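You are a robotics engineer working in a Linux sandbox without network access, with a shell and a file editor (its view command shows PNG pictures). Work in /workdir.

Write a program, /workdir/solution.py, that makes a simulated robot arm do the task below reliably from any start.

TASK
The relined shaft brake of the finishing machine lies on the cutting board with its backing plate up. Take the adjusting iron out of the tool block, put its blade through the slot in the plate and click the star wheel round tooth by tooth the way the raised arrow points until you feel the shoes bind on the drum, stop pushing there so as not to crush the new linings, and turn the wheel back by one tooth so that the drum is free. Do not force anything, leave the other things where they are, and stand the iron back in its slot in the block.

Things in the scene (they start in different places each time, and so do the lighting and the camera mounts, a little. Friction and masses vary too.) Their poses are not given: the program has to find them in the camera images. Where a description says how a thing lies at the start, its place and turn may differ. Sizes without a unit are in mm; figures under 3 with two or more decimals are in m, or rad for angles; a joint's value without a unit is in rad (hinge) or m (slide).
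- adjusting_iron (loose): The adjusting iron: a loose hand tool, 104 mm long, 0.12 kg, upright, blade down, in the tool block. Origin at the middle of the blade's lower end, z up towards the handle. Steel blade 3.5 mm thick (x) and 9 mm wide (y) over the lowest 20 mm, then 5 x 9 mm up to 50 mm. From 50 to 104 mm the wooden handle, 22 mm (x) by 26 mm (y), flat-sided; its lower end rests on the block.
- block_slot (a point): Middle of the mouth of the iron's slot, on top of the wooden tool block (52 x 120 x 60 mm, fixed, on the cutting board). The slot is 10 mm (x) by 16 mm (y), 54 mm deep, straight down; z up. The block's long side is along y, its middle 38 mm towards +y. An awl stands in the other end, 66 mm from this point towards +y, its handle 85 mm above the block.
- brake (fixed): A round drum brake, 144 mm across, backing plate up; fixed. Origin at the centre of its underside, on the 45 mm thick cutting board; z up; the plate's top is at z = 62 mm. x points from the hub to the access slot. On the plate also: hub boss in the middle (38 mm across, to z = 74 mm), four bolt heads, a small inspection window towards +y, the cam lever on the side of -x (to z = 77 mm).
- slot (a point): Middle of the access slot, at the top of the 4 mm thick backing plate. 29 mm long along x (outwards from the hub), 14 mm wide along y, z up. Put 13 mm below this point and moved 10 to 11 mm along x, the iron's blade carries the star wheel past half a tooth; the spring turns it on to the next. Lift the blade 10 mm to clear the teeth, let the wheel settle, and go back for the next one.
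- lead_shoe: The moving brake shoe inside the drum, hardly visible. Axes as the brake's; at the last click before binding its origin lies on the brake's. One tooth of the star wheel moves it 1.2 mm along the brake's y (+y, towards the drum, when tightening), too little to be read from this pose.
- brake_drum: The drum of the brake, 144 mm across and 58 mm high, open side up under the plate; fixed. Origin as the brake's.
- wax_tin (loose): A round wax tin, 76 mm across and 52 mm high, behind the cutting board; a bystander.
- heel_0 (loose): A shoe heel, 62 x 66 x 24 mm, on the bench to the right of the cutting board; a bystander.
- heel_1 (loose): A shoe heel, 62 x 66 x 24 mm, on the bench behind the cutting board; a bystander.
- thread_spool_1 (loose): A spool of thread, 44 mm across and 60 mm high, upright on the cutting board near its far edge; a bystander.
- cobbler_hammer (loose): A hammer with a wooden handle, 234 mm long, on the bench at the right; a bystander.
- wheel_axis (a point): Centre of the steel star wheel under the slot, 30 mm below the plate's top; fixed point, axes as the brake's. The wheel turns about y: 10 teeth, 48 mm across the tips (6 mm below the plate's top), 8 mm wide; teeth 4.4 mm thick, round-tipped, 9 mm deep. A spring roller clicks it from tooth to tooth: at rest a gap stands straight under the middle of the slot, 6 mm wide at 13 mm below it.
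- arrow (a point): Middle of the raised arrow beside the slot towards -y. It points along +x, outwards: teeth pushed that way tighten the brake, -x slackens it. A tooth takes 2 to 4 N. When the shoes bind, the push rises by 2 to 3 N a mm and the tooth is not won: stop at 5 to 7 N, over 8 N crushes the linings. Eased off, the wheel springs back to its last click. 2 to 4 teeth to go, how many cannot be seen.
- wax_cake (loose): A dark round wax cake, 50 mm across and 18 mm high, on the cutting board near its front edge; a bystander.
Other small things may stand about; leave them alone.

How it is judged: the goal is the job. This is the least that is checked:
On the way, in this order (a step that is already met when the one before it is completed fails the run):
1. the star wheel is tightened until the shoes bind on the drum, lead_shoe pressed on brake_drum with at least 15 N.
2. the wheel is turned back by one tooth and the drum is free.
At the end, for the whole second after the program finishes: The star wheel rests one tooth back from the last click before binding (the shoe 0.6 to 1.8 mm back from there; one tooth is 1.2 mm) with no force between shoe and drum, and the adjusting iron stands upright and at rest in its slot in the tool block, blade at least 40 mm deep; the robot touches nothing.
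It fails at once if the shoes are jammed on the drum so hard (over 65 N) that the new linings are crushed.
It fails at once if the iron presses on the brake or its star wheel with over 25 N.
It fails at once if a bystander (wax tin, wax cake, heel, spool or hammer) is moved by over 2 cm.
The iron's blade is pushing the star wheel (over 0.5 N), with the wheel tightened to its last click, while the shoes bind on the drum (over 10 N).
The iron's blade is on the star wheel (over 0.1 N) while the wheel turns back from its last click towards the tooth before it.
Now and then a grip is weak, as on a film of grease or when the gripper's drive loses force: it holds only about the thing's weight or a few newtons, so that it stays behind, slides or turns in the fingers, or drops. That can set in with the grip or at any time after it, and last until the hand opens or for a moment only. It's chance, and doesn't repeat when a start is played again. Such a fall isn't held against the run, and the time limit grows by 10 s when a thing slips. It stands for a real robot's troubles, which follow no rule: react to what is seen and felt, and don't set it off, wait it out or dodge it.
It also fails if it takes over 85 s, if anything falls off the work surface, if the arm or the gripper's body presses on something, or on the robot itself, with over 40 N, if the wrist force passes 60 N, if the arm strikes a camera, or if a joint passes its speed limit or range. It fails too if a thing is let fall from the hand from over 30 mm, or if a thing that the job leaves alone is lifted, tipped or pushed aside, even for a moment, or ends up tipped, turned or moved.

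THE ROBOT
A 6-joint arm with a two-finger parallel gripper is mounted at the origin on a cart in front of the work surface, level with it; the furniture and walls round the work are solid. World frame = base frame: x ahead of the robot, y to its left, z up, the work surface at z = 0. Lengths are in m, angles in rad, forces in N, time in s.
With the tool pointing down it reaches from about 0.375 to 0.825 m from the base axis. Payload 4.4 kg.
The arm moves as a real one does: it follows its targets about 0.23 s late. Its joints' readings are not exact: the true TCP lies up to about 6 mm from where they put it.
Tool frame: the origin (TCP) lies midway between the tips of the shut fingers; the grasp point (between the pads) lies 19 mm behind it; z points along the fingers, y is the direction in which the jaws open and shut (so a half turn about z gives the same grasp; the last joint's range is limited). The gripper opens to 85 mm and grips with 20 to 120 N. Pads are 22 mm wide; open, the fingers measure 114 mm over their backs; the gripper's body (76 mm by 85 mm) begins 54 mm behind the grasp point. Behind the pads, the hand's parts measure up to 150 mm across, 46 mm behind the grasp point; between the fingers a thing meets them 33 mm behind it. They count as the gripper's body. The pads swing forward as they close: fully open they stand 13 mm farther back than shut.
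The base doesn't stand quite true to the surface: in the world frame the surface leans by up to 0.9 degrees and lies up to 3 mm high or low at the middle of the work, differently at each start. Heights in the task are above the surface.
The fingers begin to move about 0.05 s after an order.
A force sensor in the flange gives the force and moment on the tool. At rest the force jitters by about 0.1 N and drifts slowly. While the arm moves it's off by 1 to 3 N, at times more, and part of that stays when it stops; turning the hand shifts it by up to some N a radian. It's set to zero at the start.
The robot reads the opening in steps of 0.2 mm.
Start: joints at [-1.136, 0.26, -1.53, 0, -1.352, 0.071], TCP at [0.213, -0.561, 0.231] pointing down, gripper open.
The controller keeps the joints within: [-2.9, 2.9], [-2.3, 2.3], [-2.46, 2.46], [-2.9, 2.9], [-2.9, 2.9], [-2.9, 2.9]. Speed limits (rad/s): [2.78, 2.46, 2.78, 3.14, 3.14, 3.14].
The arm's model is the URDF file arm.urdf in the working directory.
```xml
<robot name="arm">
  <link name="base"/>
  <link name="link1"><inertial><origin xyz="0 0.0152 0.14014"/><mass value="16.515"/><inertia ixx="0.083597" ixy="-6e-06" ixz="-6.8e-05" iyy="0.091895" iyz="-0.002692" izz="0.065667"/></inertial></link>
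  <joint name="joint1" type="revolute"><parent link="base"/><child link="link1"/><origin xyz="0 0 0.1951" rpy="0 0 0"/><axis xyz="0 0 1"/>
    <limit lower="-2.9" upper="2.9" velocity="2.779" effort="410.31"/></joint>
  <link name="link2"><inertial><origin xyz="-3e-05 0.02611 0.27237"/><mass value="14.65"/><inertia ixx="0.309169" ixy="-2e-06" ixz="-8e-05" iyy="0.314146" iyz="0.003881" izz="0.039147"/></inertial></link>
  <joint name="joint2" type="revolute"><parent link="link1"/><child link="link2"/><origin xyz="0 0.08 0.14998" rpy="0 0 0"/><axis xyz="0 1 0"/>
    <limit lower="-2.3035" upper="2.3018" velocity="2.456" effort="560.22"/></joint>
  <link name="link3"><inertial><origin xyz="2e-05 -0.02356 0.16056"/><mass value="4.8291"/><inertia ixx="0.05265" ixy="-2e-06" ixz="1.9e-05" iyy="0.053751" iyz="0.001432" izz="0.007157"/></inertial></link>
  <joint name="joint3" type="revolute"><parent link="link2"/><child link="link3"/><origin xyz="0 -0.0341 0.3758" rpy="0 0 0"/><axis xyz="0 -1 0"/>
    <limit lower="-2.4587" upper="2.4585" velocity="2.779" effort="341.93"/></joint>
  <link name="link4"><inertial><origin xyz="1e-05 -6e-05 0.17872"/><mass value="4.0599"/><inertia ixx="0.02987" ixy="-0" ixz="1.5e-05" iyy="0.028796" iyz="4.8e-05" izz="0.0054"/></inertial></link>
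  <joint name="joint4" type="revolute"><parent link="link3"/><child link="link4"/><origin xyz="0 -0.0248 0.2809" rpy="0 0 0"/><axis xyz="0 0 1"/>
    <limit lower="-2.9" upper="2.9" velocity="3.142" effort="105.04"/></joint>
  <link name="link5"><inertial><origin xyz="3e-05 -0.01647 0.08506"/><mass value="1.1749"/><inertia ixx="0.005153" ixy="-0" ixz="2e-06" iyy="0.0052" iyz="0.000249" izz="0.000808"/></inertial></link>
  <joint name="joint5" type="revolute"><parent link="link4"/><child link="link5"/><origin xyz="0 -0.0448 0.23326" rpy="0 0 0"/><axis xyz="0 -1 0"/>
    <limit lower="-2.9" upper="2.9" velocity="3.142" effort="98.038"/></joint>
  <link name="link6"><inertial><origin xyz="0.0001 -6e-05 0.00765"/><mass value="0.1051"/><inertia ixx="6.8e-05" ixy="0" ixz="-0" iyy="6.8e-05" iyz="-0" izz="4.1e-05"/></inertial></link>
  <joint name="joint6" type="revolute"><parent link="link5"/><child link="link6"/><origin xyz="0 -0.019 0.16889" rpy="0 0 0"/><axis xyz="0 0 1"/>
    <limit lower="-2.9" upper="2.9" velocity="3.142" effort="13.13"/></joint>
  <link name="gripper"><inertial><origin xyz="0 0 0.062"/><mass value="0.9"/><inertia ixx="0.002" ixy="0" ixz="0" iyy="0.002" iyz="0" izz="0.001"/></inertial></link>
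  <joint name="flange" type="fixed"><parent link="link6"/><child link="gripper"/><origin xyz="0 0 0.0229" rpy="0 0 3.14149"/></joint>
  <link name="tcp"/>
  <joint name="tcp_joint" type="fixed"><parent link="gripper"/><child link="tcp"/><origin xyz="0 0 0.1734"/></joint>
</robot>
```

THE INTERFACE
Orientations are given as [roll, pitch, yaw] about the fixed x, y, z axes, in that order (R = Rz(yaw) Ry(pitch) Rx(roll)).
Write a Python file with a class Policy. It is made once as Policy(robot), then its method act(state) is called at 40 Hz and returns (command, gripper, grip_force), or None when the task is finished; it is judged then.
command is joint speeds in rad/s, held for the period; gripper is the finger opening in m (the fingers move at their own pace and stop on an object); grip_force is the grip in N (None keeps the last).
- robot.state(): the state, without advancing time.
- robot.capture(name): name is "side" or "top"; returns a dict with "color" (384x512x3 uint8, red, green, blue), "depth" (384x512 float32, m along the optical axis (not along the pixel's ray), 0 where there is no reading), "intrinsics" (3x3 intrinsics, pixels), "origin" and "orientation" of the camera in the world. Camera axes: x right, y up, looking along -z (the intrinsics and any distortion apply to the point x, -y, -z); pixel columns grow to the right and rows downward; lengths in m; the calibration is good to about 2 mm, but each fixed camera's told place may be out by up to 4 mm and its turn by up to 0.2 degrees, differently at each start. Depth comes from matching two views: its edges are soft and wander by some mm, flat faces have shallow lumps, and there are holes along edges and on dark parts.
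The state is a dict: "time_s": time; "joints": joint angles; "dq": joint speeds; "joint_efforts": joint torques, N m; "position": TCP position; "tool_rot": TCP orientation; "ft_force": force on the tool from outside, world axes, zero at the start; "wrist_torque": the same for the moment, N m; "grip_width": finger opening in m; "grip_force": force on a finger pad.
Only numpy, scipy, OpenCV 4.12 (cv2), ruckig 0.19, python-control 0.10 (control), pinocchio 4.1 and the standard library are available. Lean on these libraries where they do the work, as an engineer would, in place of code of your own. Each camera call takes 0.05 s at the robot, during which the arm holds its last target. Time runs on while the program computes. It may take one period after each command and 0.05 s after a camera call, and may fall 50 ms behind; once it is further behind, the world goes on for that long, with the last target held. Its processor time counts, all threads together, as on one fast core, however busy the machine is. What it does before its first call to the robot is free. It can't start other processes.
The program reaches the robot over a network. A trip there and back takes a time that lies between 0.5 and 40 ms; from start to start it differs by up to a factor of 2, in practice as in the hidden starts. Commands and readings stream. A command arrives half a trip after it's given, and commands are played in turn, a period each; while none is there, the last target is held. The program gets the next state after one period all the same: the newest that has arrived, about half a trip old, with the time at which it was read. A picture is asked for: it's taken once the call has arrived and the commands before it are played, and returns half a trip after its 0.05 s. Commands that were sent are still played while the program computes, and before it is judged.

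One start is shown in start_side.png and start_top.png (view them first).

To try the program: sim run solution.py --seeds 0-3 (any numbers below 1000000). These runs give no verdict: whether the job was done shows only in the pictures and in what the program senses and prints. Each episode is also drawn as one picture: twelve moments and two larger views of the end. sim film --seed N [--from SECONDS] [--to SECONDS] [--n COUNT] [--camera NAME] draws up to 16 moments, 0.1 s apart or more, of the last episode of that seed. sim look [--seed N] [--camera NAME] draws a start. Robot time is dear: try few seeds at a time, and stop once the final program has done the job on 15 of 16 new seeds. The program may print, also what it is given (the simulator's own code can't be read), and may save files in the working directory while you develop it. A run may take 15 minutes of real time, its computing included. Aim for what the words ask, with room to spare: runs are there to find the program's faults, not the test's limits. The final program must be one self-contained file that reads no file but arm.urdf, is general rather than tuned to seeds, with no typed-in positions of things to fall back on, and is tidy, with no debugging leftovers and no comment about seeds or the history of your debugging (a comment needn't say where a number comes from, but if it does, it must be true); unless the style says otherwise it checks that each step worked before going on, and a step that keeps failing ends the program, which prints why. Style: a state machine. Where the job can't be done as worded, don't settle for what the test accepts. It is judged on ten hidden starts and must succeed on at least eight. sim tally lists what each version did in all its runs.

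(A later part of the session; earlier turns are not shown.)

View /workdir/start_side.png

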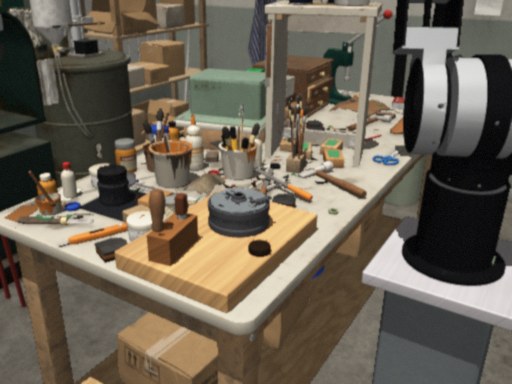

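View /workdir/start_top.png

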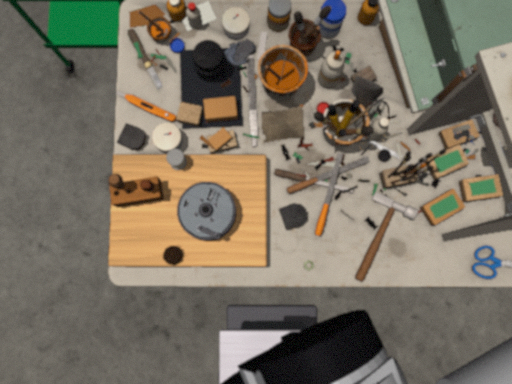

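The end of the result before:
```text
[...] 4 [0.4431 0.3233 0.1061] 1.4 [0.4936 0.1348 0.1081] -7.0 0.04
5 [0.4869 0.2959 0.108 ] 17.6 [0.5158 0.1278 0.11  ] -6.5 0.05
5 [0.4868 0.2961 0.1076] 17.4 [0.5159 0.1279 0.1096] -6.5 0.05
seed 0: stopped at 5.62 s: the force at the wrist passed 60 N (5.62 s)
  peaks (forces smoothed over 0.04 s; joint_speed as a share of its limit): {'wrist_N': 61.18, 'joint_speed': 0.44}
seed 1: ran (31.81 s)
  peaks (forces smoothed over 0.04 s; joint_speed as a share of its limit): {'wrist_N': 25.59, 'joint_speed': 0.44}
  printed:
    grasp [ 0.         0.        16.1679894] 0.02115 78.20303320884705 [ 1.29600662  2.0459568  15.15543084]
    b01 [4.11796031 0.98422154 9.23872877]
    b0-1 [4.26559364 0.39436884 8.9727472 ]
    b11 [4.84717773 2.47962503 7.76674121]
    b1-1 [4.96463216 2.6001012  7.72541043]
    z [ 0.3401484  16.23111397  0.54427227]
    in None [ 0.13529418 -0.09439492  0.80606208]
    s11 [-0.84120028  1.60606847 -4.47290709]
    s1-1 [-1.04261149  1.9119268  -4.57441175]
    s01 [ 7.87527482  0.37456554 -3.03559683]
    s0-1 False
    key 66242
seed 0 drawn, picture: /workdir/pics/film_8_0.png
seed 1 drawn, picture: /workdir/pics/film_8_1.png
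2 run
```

```bash
cd /workdir; cat > pl.py <<'E'
import pickle,sys,numpy as np
import matplotlib; matplotlib.use('Agg'); import matplotlib.pyplot as plt
D=pickle.load(open(f'data/log{sys.argv[1]}.pkl','rb'));W=[a.split(',') for a in sys.argv[2:]]
fig,AX=plt.subplots(4,len(W),figsize=(22,13),squeeze=False,sharex='col',height_ratios=[3,3,1.5,1.5])
for ax,(fr,t0,t1) in zip(AX.T,W):
    L=[l for l in D['log'] if float(t0)<=l['time_s']<=float(t1)];g=lambda k:np.array([l[k] for l in L]);t=g('time_s')
    o,y=D[fr];R=np.array([[np.cos(y),-np.sin(y),0],[np.sin(y),np.cos(y),0],[0,0,1]])
    for i,c in enumerate('rgb'):
        ax[0].plot(t,((g('position')-o)@R)[:,i]*1e3,c);ax[0].plot(t,((g('ref')-o)@R)[:,i]*1e3,c+':')
        ax[1].plot(t,(g('ft_force')@R)[:,i],c);ax[2].plot(t,(g('wrist_torque')@R)[:,i]*(10 if i==2 else 1),c)
    a,b=ax[0].get_ylim();ax[0].set_ylim(max(a,-20),min(b,35))
    ax[3].plot(t,g('grip_width')*1e3,t,g('grip_force'),t,g('w')*1e3,':')
    for i in range(len(L)):
        if i==0 or L[i]['tag']!=L[i-1]['tag']: ax[0].text(t[i],ax[0].get_ylim()[1],L[i]['tag'],rotation=45,fontsize=8)
    for a in ax:a.grid()
plt.tight_layout();plt.savefig('pics/a.png',dpi=90)
E
python3 pl.py 66242 block,0,15 slot,15,32
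```

View /workdir/pics/a.png

View /workdir/pics/film_8_1.png

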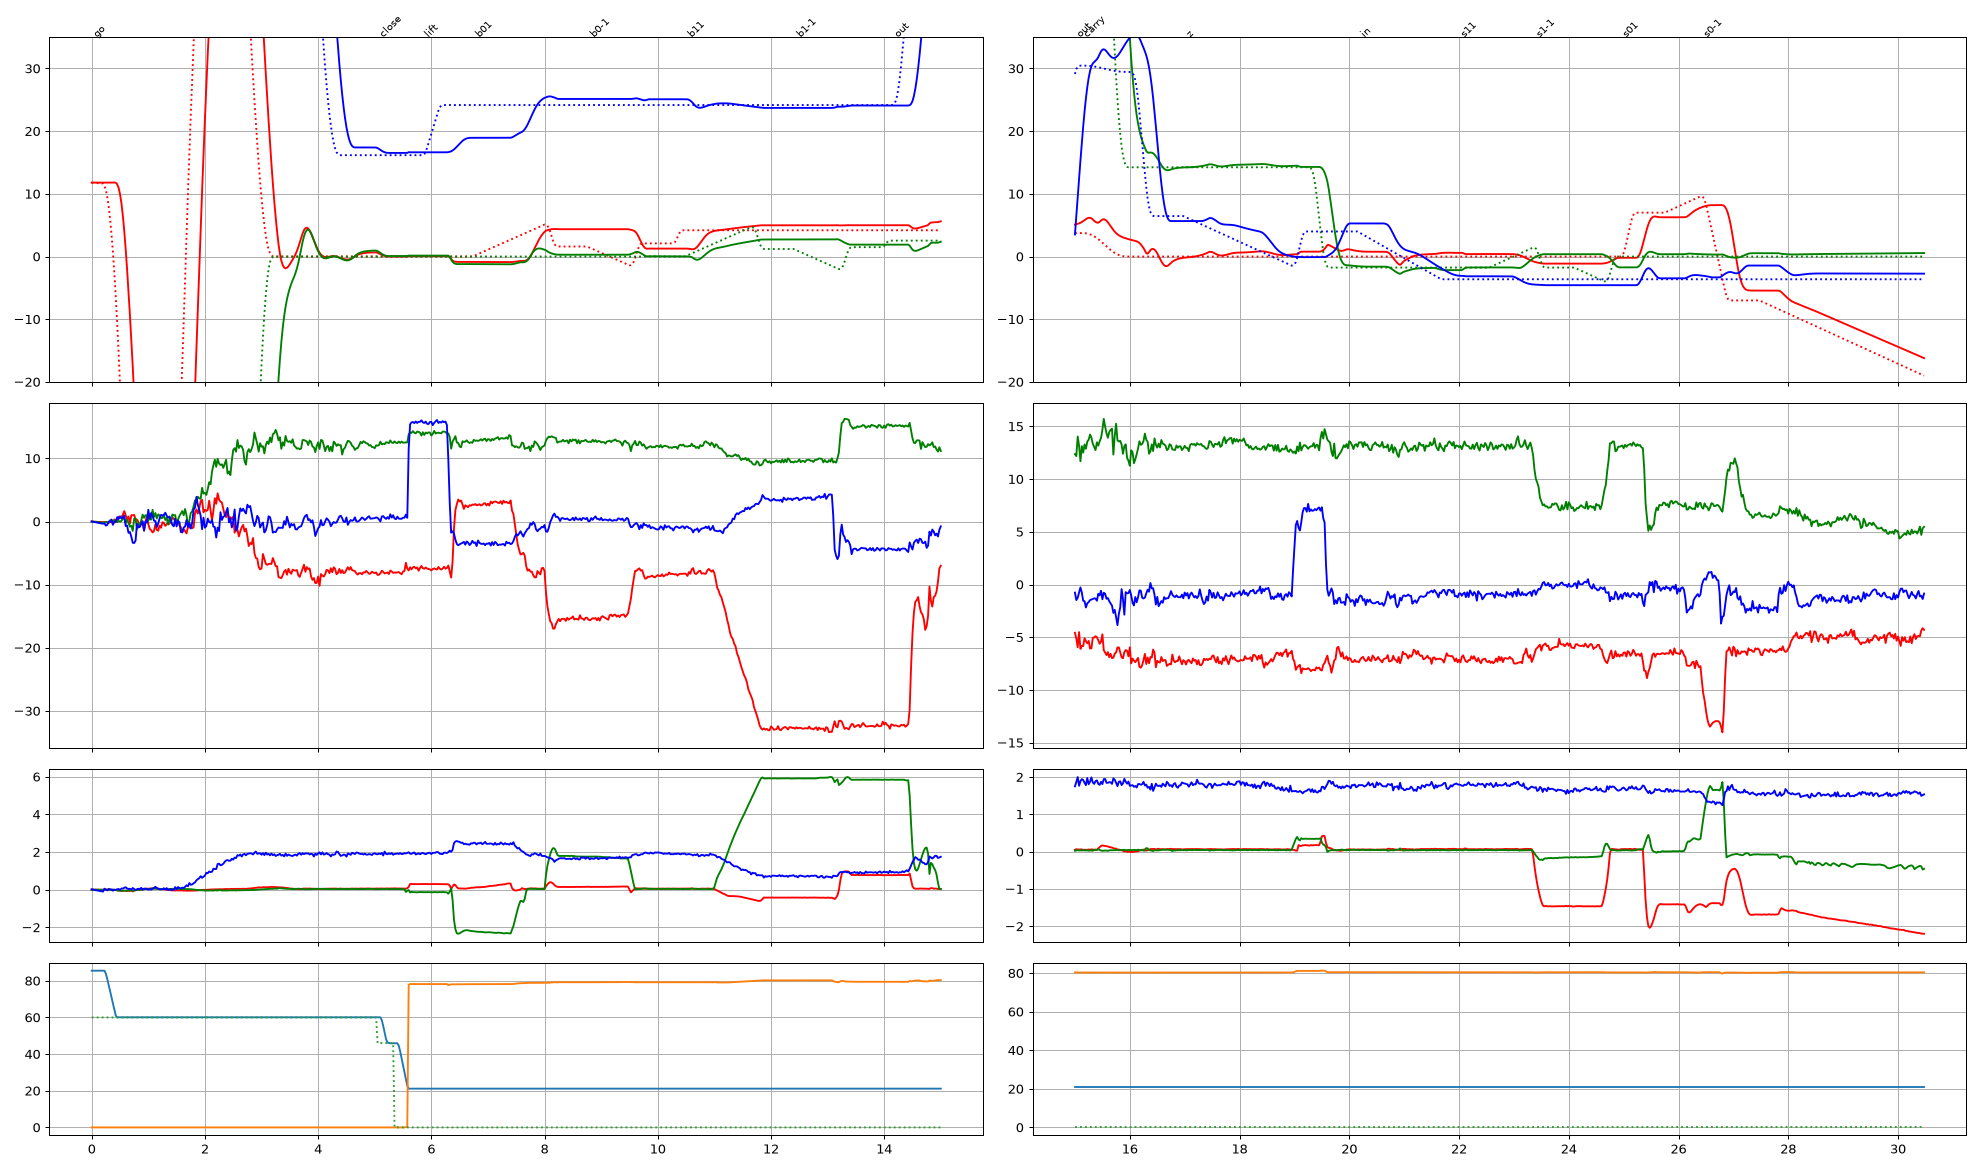

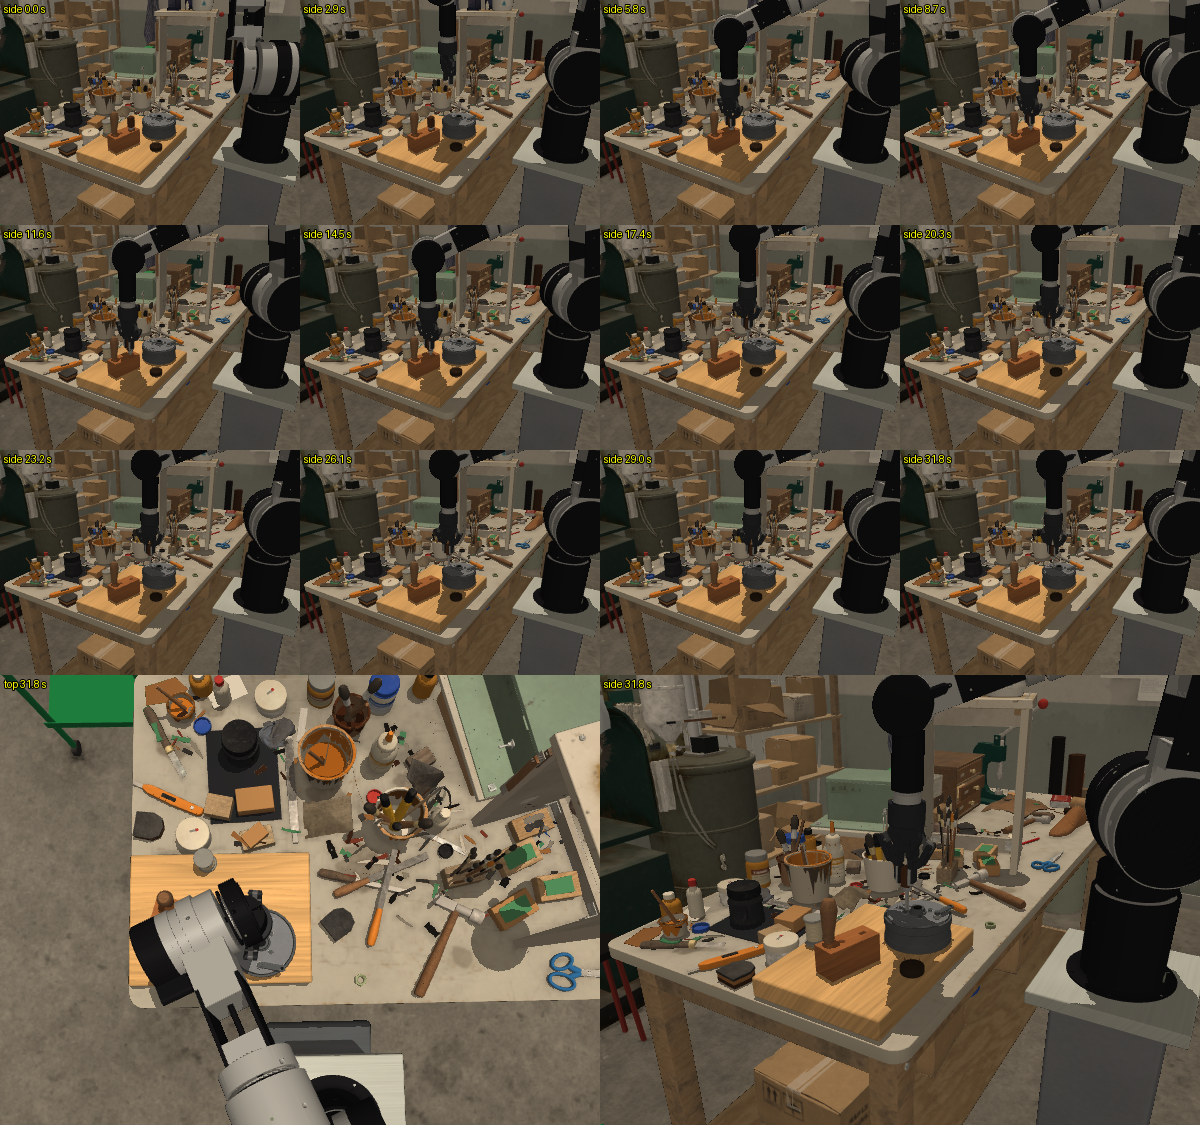

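```bash
cd /workdir; cat > pj.py <<'E'
import pickle,sys,numpy as np
import matplotlib; matplotlib.use('Agg'); import matplotlib.pyplot as plt
D=pickle.load(open(f'data/log{sys.argv[1]}.pkl','rb'))
fig,AX=plt.subplots(6,4,figsize=(24,15))
for c,(t0,t1) in enumerate(eval(sys.argv[2])):
    L=[l for l in D['log'] if t0<=l['time_s']<=t1];g=lambda k:np.array([l[k] for l in L]);t=g('time_s')
    for j in range(6):
        q0=g('q')[0,j];AX[j,2*c].plot(t,(g('q')[:,j]-q0)*1e3,':',t,(g('joints')[:,j]-q0)*1e3);AX[j,2*c+1].plot(t,g('joint_efforts')[:,j])
for a in AX.ravel():a.grid()
print(np.unique(np.diff(t).round(4),return_counts=True))
plt.tight_layout();plt.savefig('pics/a.png',dpi=85)
E
python3 pj.py 66242 '[(4.4,14.2),(20,30.5)]'
```

View /workdir/pics/a.png

```text
(array([0.025]), array([419]))
```

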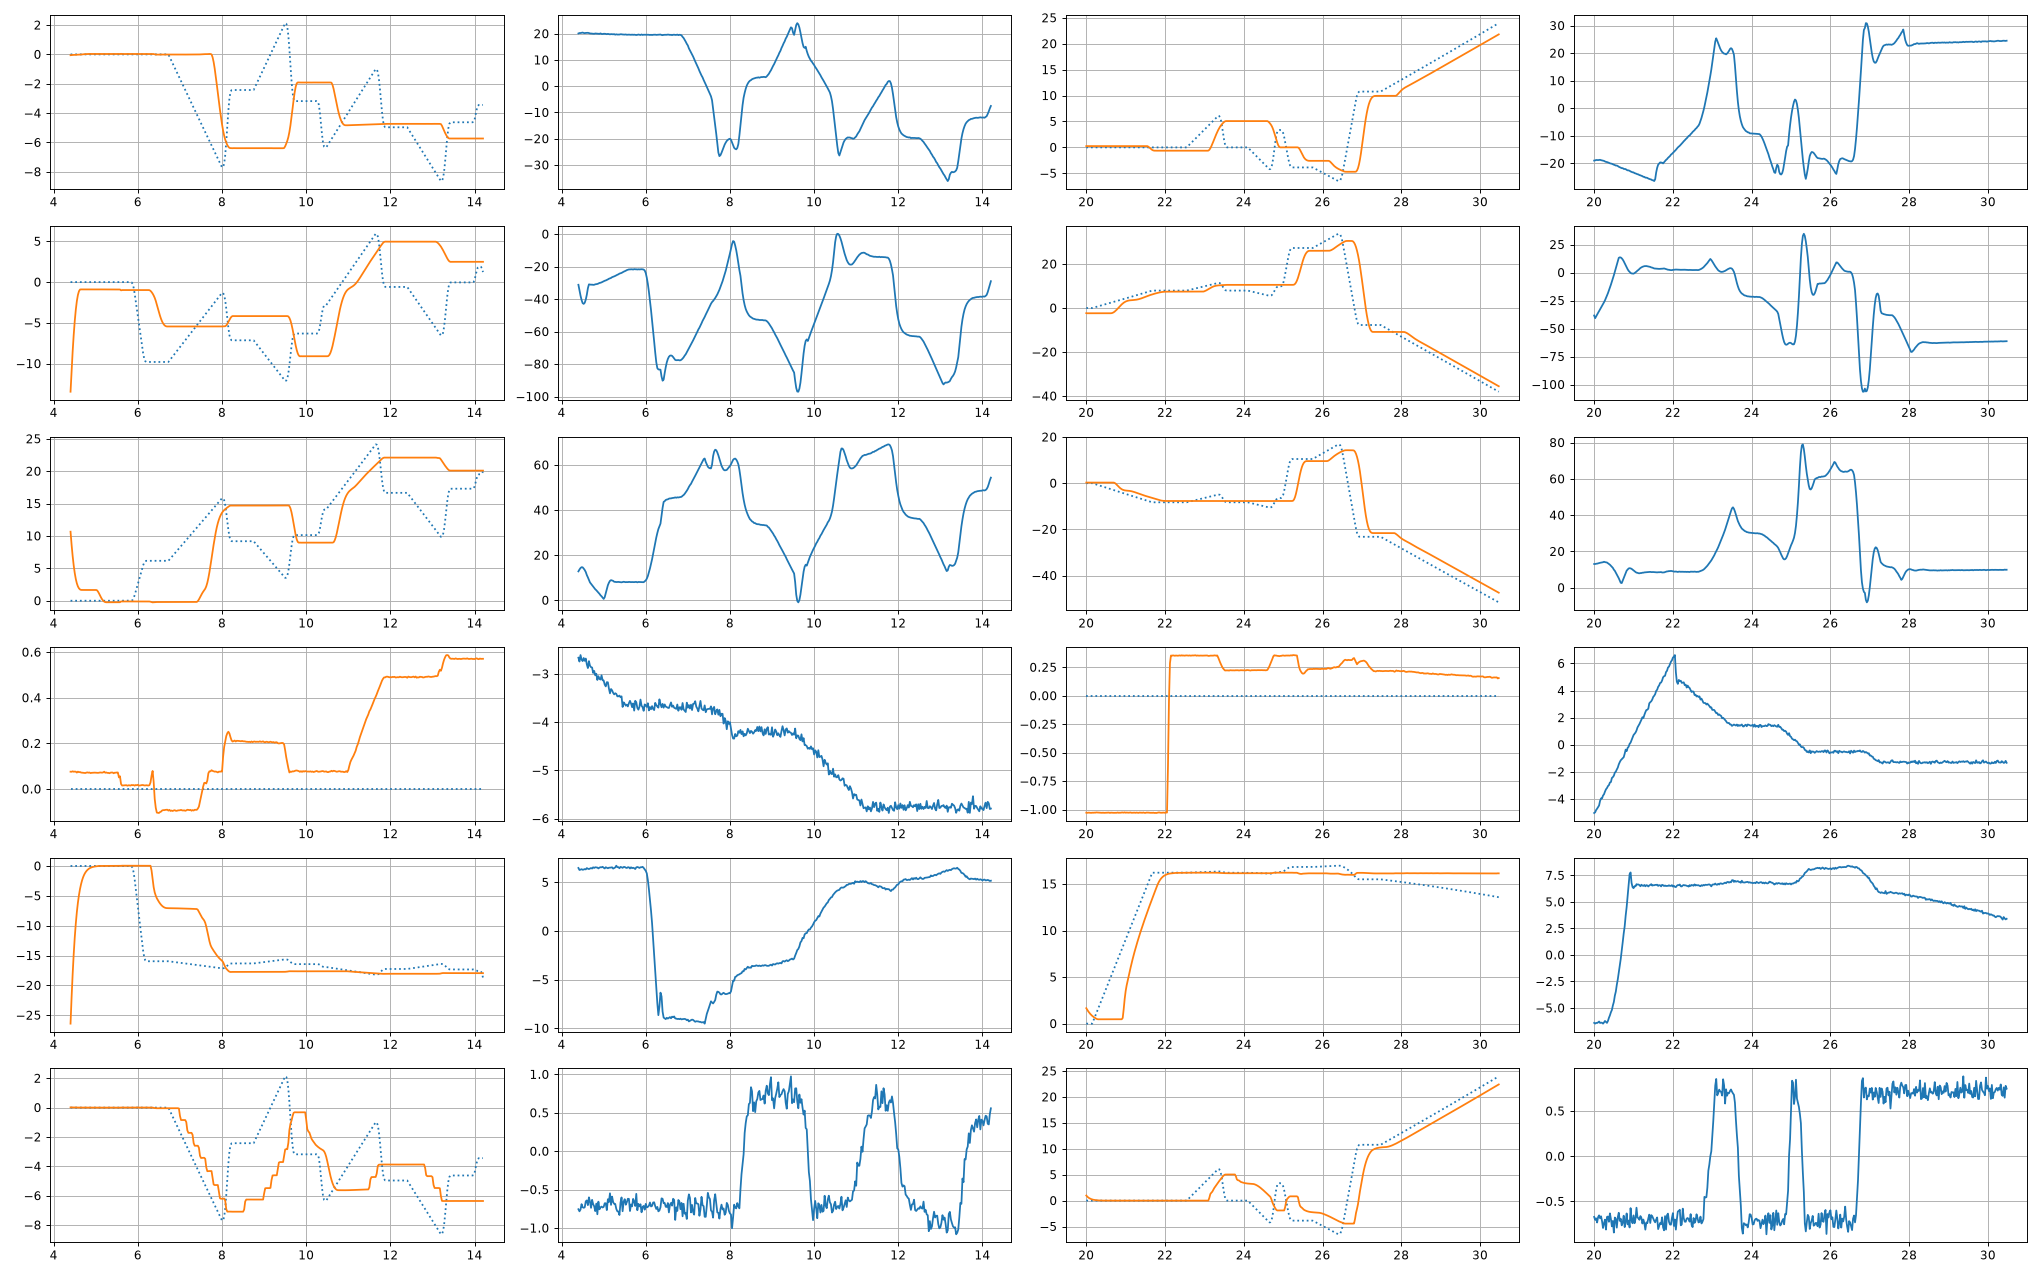

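```bash
cd /workdir; cat > idn.py <<'E'
import pickle,sys,numpy as np,pinocchio as pin
from scipy import signal,optimize
import matplotlib; matplotlib.use('Agg'); import matplotlib.pyplot as plt
np.set_printoptions(precision=4,suppress=True,linewidth=150)
L=pickle.load(open(f'data/log{sys.argv[1]}.pkl','rb'))['log'][1:];g=lambda k:np.array([l[k] for l in L]);t=g('time_s')
m=pin.buildModelFromUrdf('arm.urdf');d=m.createData()
q,qc,dq,tau=g('joints'),g('q'),g('dq'),g('joint_efforts');G=np.array([pin.computeGeneralizedGravity(m,d,x).copy() for x in q]);tau=tau-G
print(pin.crba(m,d,q[-1]))
T=g('wrist_torque');con=np.linalg.norm(T[:,:2]-T[200,:2],axis=1)>.15
tt=np.arange(t[0],t[-1]+.1,.001)
def filt(j,p):
    x=np.interp(tt,t+.025+p[0],qc[:,j]);x0=x[0];x=x-x0
    for ta in p[1:3]:
        a=np.exp(-.001/max(abs(ta),1e-4));x=signal.lfilter([1-a],[1,-a],x)
    return np.interp(t,tt,x+x0),np.interp(t,tt,np.gradient(x,.001))
fig,ax=plt.subplots(6,3,figsize=(24,15))
for j in range(6):
    def res(p,full=False):
        f,df=filt(j,p);e=f-q[:,j];I=np.cumsum(e*~con)*.025-.0125*e*~con
        A=np.c_[e,df,dq[:,j],I];k=4;w=t[k:]>4.5
        dA=(A[k:]-A[:-k])[w];b=(tau[k:,j]-tau[:-k,j])[w];W=np.ones(len(b))
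        for _ in range(6):
            c=np.linalg.lstsq(dA*W[:,None],b*W,rcond=None)[0];r=dA@c-b;W=1/np.sqrt(np.maximum(abs(r),.3))
        return (c,A,r) if full else abs(r).mean()
    r=min((optimize.minimize(res,x0,method='Nelder-Mead') for x0 in([.03,.1,.02],[.01,.15,.005])),key=lambda r:r.fun);c,A,_=res(r.x,True);print(j,r.x,r.fun,c)
    ax[j,0].plot(t,tau[:,j]-A[:,:3]@c[:3],t,tau[:,j],t,con*abs(tau[:,j]).max()*.2);ax[j,1].plot(t,A[:,0]*1e3);ax[j,1].set_ylim(-10,10);ax[j,2].plot(dq[:,j],tau[:,j],'.');ax[j,2].set_xlim(-.15,.15)
for a in ax.ravel():a.grid()
plt.tight_layout();plt.savefig('pics/a.png',dpi=85)
E
python3 idn.py 66242
```

View /workdir/pics/a.png

```text
[[ 1.493  -0.4679  0.0116  0.1392  0.0148 -0.001 ]
 [-0.4679  3.2909 -1.0874  0.0553 -0.0122  0.    ]
 [ 0.0116 -1.0874  1.848  -0.0782  0.142  -0.    ]
 [ 0.1392  0.0553 -0.0782  0.0809 -0.0081  0.0004]
 [ 0.0148 -0.0122  0.142  -0.0081  0.077  -0.    ]
 [-0.001   0.     -0.      0.0004 -0.      0.001 ]]
0 [0.0639 0.1357 0.0444] 0.8498934730011782 [ 6133.8528   459.6143  -460.2164 22364.976 ]
1 [0.0618 0.1038 0.0661] 1.8342242742112707 [ 7888.0034   626.337   -599.418  27587.5985]
2 [ 0.0588  0.0958 -0.0957] 1.168769118568128 [ 4932.533    352.9951  -253.8224 15922.3385]
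3 [-0.9     0.9792  0.2299] 0.08494138868608074 [ 1.4134e+03 -2.1165e+08 -2.2329e+01  5.7053e+03]
4 [0.0543 0.103  0.0654] 0.1392187330388215 [1360.4436   25.5081  -27.8988 5477.8896]
5 [0.0574 0.1022 0.0679] 0.07488893825553466 [ 387.7984    2.3222   -1.6617 1784.1853]
```

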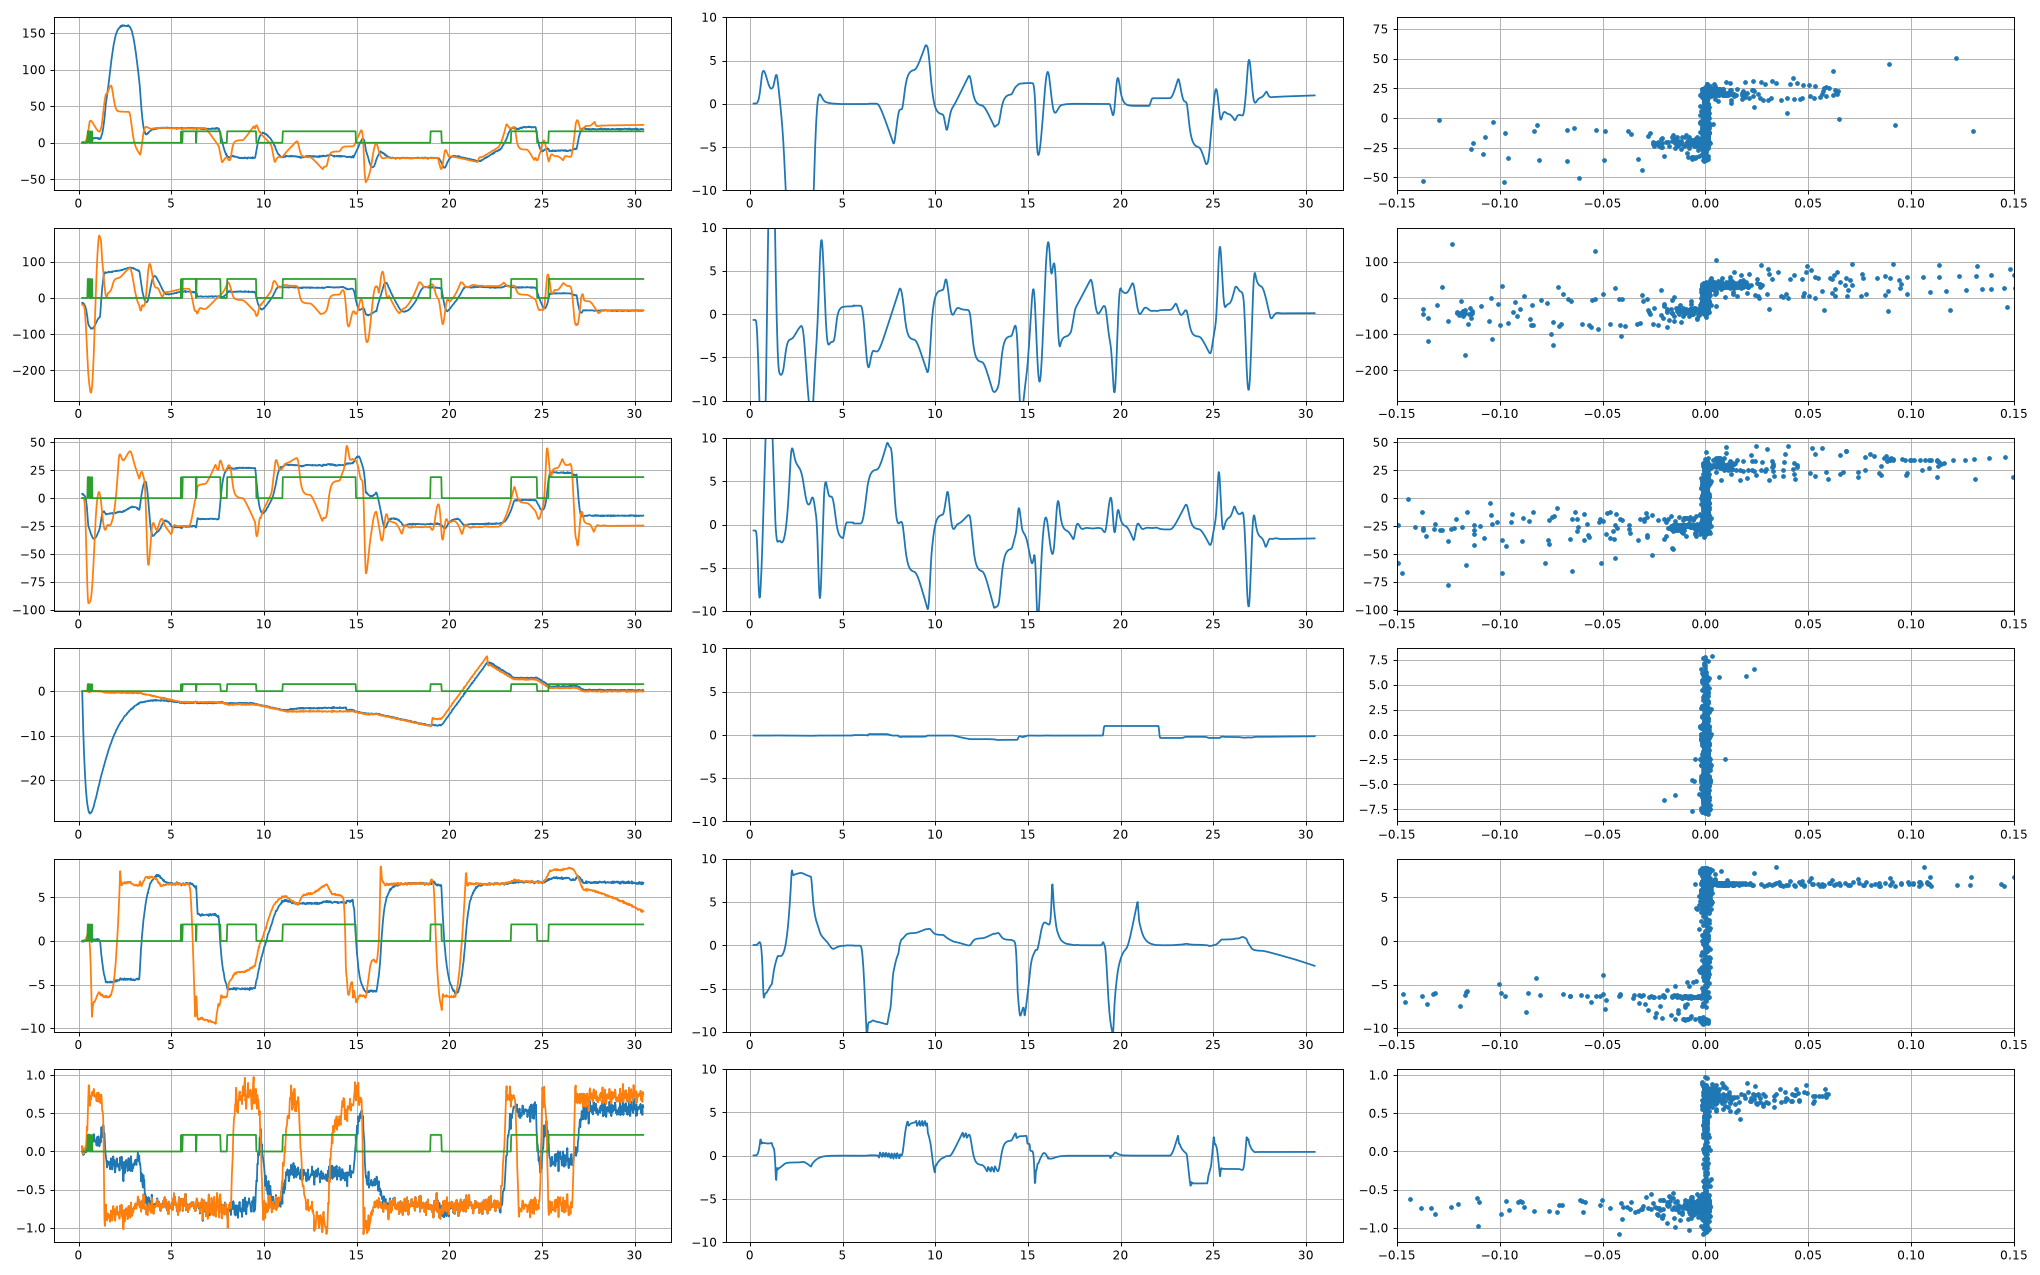

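```bash
cd /workdir; cat > idn2.py <<'E'
import pickle,sys,numpy as np,pinocchio as pin
np.set_printoptions(precision=3,suppress=True,linewidth=150)
for key in sys.argv[1:]:
  L=pickle.load(open(f'data/log{key}.pkl','rb'))['log'][1:];g=lambda k:np.array([l[k] for l in L]);t=g('time_s')
  m=pin.buildModelFromUrdf('arm.urdf');d=m.createData()
  q,dq,tau=g('joints'),g('dq'),g('joint_efforts');G=np.array([pin.computeGeneralizedGravity(m,d,x).copy() for x in q]);tau=tau-G
  a=np.gradient(dq,t,axis=0);T=g('wrist_torque');con=np.linalg.norm(T[:,:2]-T[200,:2],axis=1)>.3
  for j in (0,1,2,4,5):
   o=[]
   for hi in (9,.08):
    w=(abs(dq[:,j])>.005)&~con&(abs(dq[:,j])<hi);A=np.c_[a[:,j],dq[:,j],np.sign(dq[:,j]),0*t+1][w];c=np.linalg.lstsq(A,tau[w,j],rcond=None)[0];o+=[c,np.std(A@c-tau[w,j]).round(2)]
   print(j,*o)
E
python3 idn2.py 66242
```

```text
0 [20.239 20.198 20.66  -0.421] 0.74 [20.998 28.747 20.48  -0.476] 0.84
1 [62.404 47.139 33.5    0.308] 2.52 [61.7   52.138 33.27   0.267] 2.92
2 [18.5   33.367 26.399  0.388] 0.95 [19.264 36.348 26.415  0.644] 0.79
4 [0.752 2.454 6.382 0.131] 0.72 [0.886 3.899 6.342 0.163] 0.86
5 [ 0.084  0.199  0.715 -0.007] 0.06 [ 0.108  0.263  0.715 -0.007] 0.06
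```

```bash
cd /workdir; cat > src/2arm.py <<'E'


# ------------------------------------------------------------------------------- arm

class Servo:
    """Turns joint goals into speed commands, making up for the drives' lag and friction.

    Each drive acts like a PID loop behind a delay and two first-order lags. Left to itself
    it sticks for millimetres at each reversal, so the effort that a motion needs is fed
    forward as a shift of the target. The drives' figures are fitted to recorded motions.
    Efforts are kept as angles: torque over stiffness.
    """

    STIFFNESS = np.array([6100, 7900, 4900, 1400, 1360, 390.0])
    DAMPING = np.array([460, 610, 320, 26, 26, 2]) / STIFFNESS
    INERTIA = np.array([20, 62, 18.5, 0.75, 0.75, 0.08]) / STIFFNESS
    VISCOUS = np.array([20, 47, 33, 2.5, 2.5, 0.2]) / STIFFNESS
    FRICTION = np.array([20.6, 33.5, 26.4, 6.4, 6.4, 0.72]) / STIFFNESS
    INTEGRAL_RATE = 4.0
    LAG = 1 - np.exp(-DT / np.array([0.103, 0.066]))
    DELAY_STEPS = 4
    SMOOTHING = 0.45

    def __init__(self, joints, speed_limit):
        self.step_limit = speed_limit * DT
        self.goal = self.target = self.lagged = joints
        self.smooth = [joints] * 3
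        self.plan = deque([joints] * 8, maxlen=8)  # where the joints are meant to be
        self.setpoint = deque([joints] * 8, maxlen=8)  # the targets after the lags
        self.sense = np.zeros(6)  # the way each joint leans on its friction, -1 to 1
        self.friction = np.zeros(6)
        self.trim = np.zeros(6)
        self.shift = np.zeros(6)
        self.integral = np.zeros(6)

    def command(self, goal, joints, speeds, torque, in_contact):
        error = self.plan[-self.DELAY_STEPS] - joints
        integral = self.predict_integral(joints, speeds, torque / self.STIFFNESS, error, in_contact)

        source = goal
        for i, value in enumerate(self.smooth):
            source = self.smooth[i] = value + self.SMOOTHING * (source - value)
        plan = source
        speed = (plan - self.plan[-1]) / DT
        ahead = self.smooth[1] + self.SMOOTHING * (self.smooth[0] - self.smooth[1]
                                                   + self.SMOOTHING * (2 * goal - self.goal - self.smooth[0]))
        acceleration = (self.SMOOTHING * (ahead - plan) / DT - speed) / DT

        left_over = error - np.clip(error, -0.7e-3, 0.7e-3)
        self.sense = np.clip(self.sense + (goal - self.goal + 0.1 * left_over) / 0.1e-3, -1, 1)
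        self.friction += self.SMOOTHING * (self.sense * self.FRICTION - self.friction)
        self.trim += 0.08 * (np.clip(error, -3e-3, 3e-3) - self.trim)
        effort = self.friction + self.trim + self.VISCOUS * speed + self.INERTIA * acceleration
        self.shift += 0.25 * (effort - integral - self.shift)
        self.goal = goal
        self.plan.append(plan)
        return self.lead(plan + self.shift)

    def predict_integral(self, joints, speeds, effort, error, in_contact):
        """The drives' integral terms by the time the next command acts; they pause in contact."""
        n = self.DELAY_STEPS
        gain = 0.0 if in_contact else self.INTEGRAL_RATE * DT
        stretch = self.setpoint[-n] - joints
        stretch_rate = (self.setpoint[1 - n] - self.setpoint[-1 - n]) / (2 * DT) - speeds
        self.integral += gain * stretch
        self.integral += 0.25 * (effort - stretch - self.DAMPING * stretch_rate - self.integral)
        return self.integral + gain * sum(self.setpoint[-i] - self.plan[-i] + error for i in range(1, n))

    def lead(self, setpoint):
        """The speeds that bring the lagged targets to `setpoint`, or towards it."""
        first, second = self.LAG
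        lagged = self.setpoint[-1] + (setpoint - self.setpoint[-1]) / second
        target = self.lagged + (lagged - self.lagged) / first
        step = np.clip(target - self.target, -self.step_limit, self.step_limit)
        self.target = self.target + step
        self.lagged = self.lagged + first * (self.target - self.lagged)
        self.setpoint.append(self.setpoint[-1] + second * (self.lagged - self.setpoint[-1]))
        return step / DT
E
cat > off.py <<'E'
exec(open('src/0head.py').read()+open('src/2arm.py').read())
import matplotlib; matplotlib.use('Agg'); import matplotlib.pyplot as plt
S=Servo
def run(delay,fs,con,taus=(.103,.066)):
    rng=np.random.default_rng(0)
    v=np.concatenate([np.full(int(t/DT),x) for t,x in[(.5,0),(1,.01),(.5,0),(.6,-.01),(.3,.03),(.6,0),(1.5,-.003),(.1,.04),(.2,.08),(.1,.04),(1,0)]]);goal=np.cumsum(v)*DT
    s=Servo(np.zeros(6),np.full(6,2.));q=np.zeros(6);dq=q.copy();x1=q.copy();x2=q.copy();I=q.copy();u=q.copy();tau=q.copy();buf=deque([q.copy()]*int(delay*1000));h=.001;O=[];V=[]
    for g in goal:
        c=s.command(np.full(6,g),q.copy(),dq+rng.normal(0,.001,6),tau*S.STIFFNESS+rng.normal(0,.08,6),con[1]);O.append(q.copy());V.append(c)
        for _ in range(25):
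            u=u+c*h;buf.append(u);x1+=h/taus[0]*(buf.popleft()-x1);d2=(x1-x2)/taus[1];x2+=h*d2
            if not con[0]:I+=4*h*(x2-q)
            tau=x2-q+S.DAMPING*(d2-dq)+I
            f=S.FRICTION*fs*(1+.27*np.exp(-(dq/.003)**2));w=dq+h*(tau-S.VISCOUS*dq)/S.INERTIA
            dq=np.sign(w)*np.maximum(abs(w)-h*f/S.INERTIA,0);q=q+h*dq
    return goal,np.array(O),np.array(V)
fig,ax=plt.subplots(3,3,figsize=(22,13))
for a,p in zip(ax.ravel(),[(.06,1,(0,0)),(.035,1,(0,0)),(.095,1,(0,0)),(.06,.8,(0,0)),(.06,1.2,(0,0)),(.06,1,(1,1)),(.06,1,(1,0)),(.06,1,(0,1)),(.05,1,(0,0),(.135,.045))]):
    g,O,V=run(*p);t=np.arange(len(g))*DT;a.plot(t+.15,g*1e3,'k:');a.plot(t,O[:,[0,1,2,4,5]]*1e3);a.set_title(str(p)+str(abs(V).max(0).round(1)));a.grid()
plt.tight_layout();plt.savefig('pics/a.png',dpi=85)
E
python3 off.py
```

View /workdir/pics/a.png

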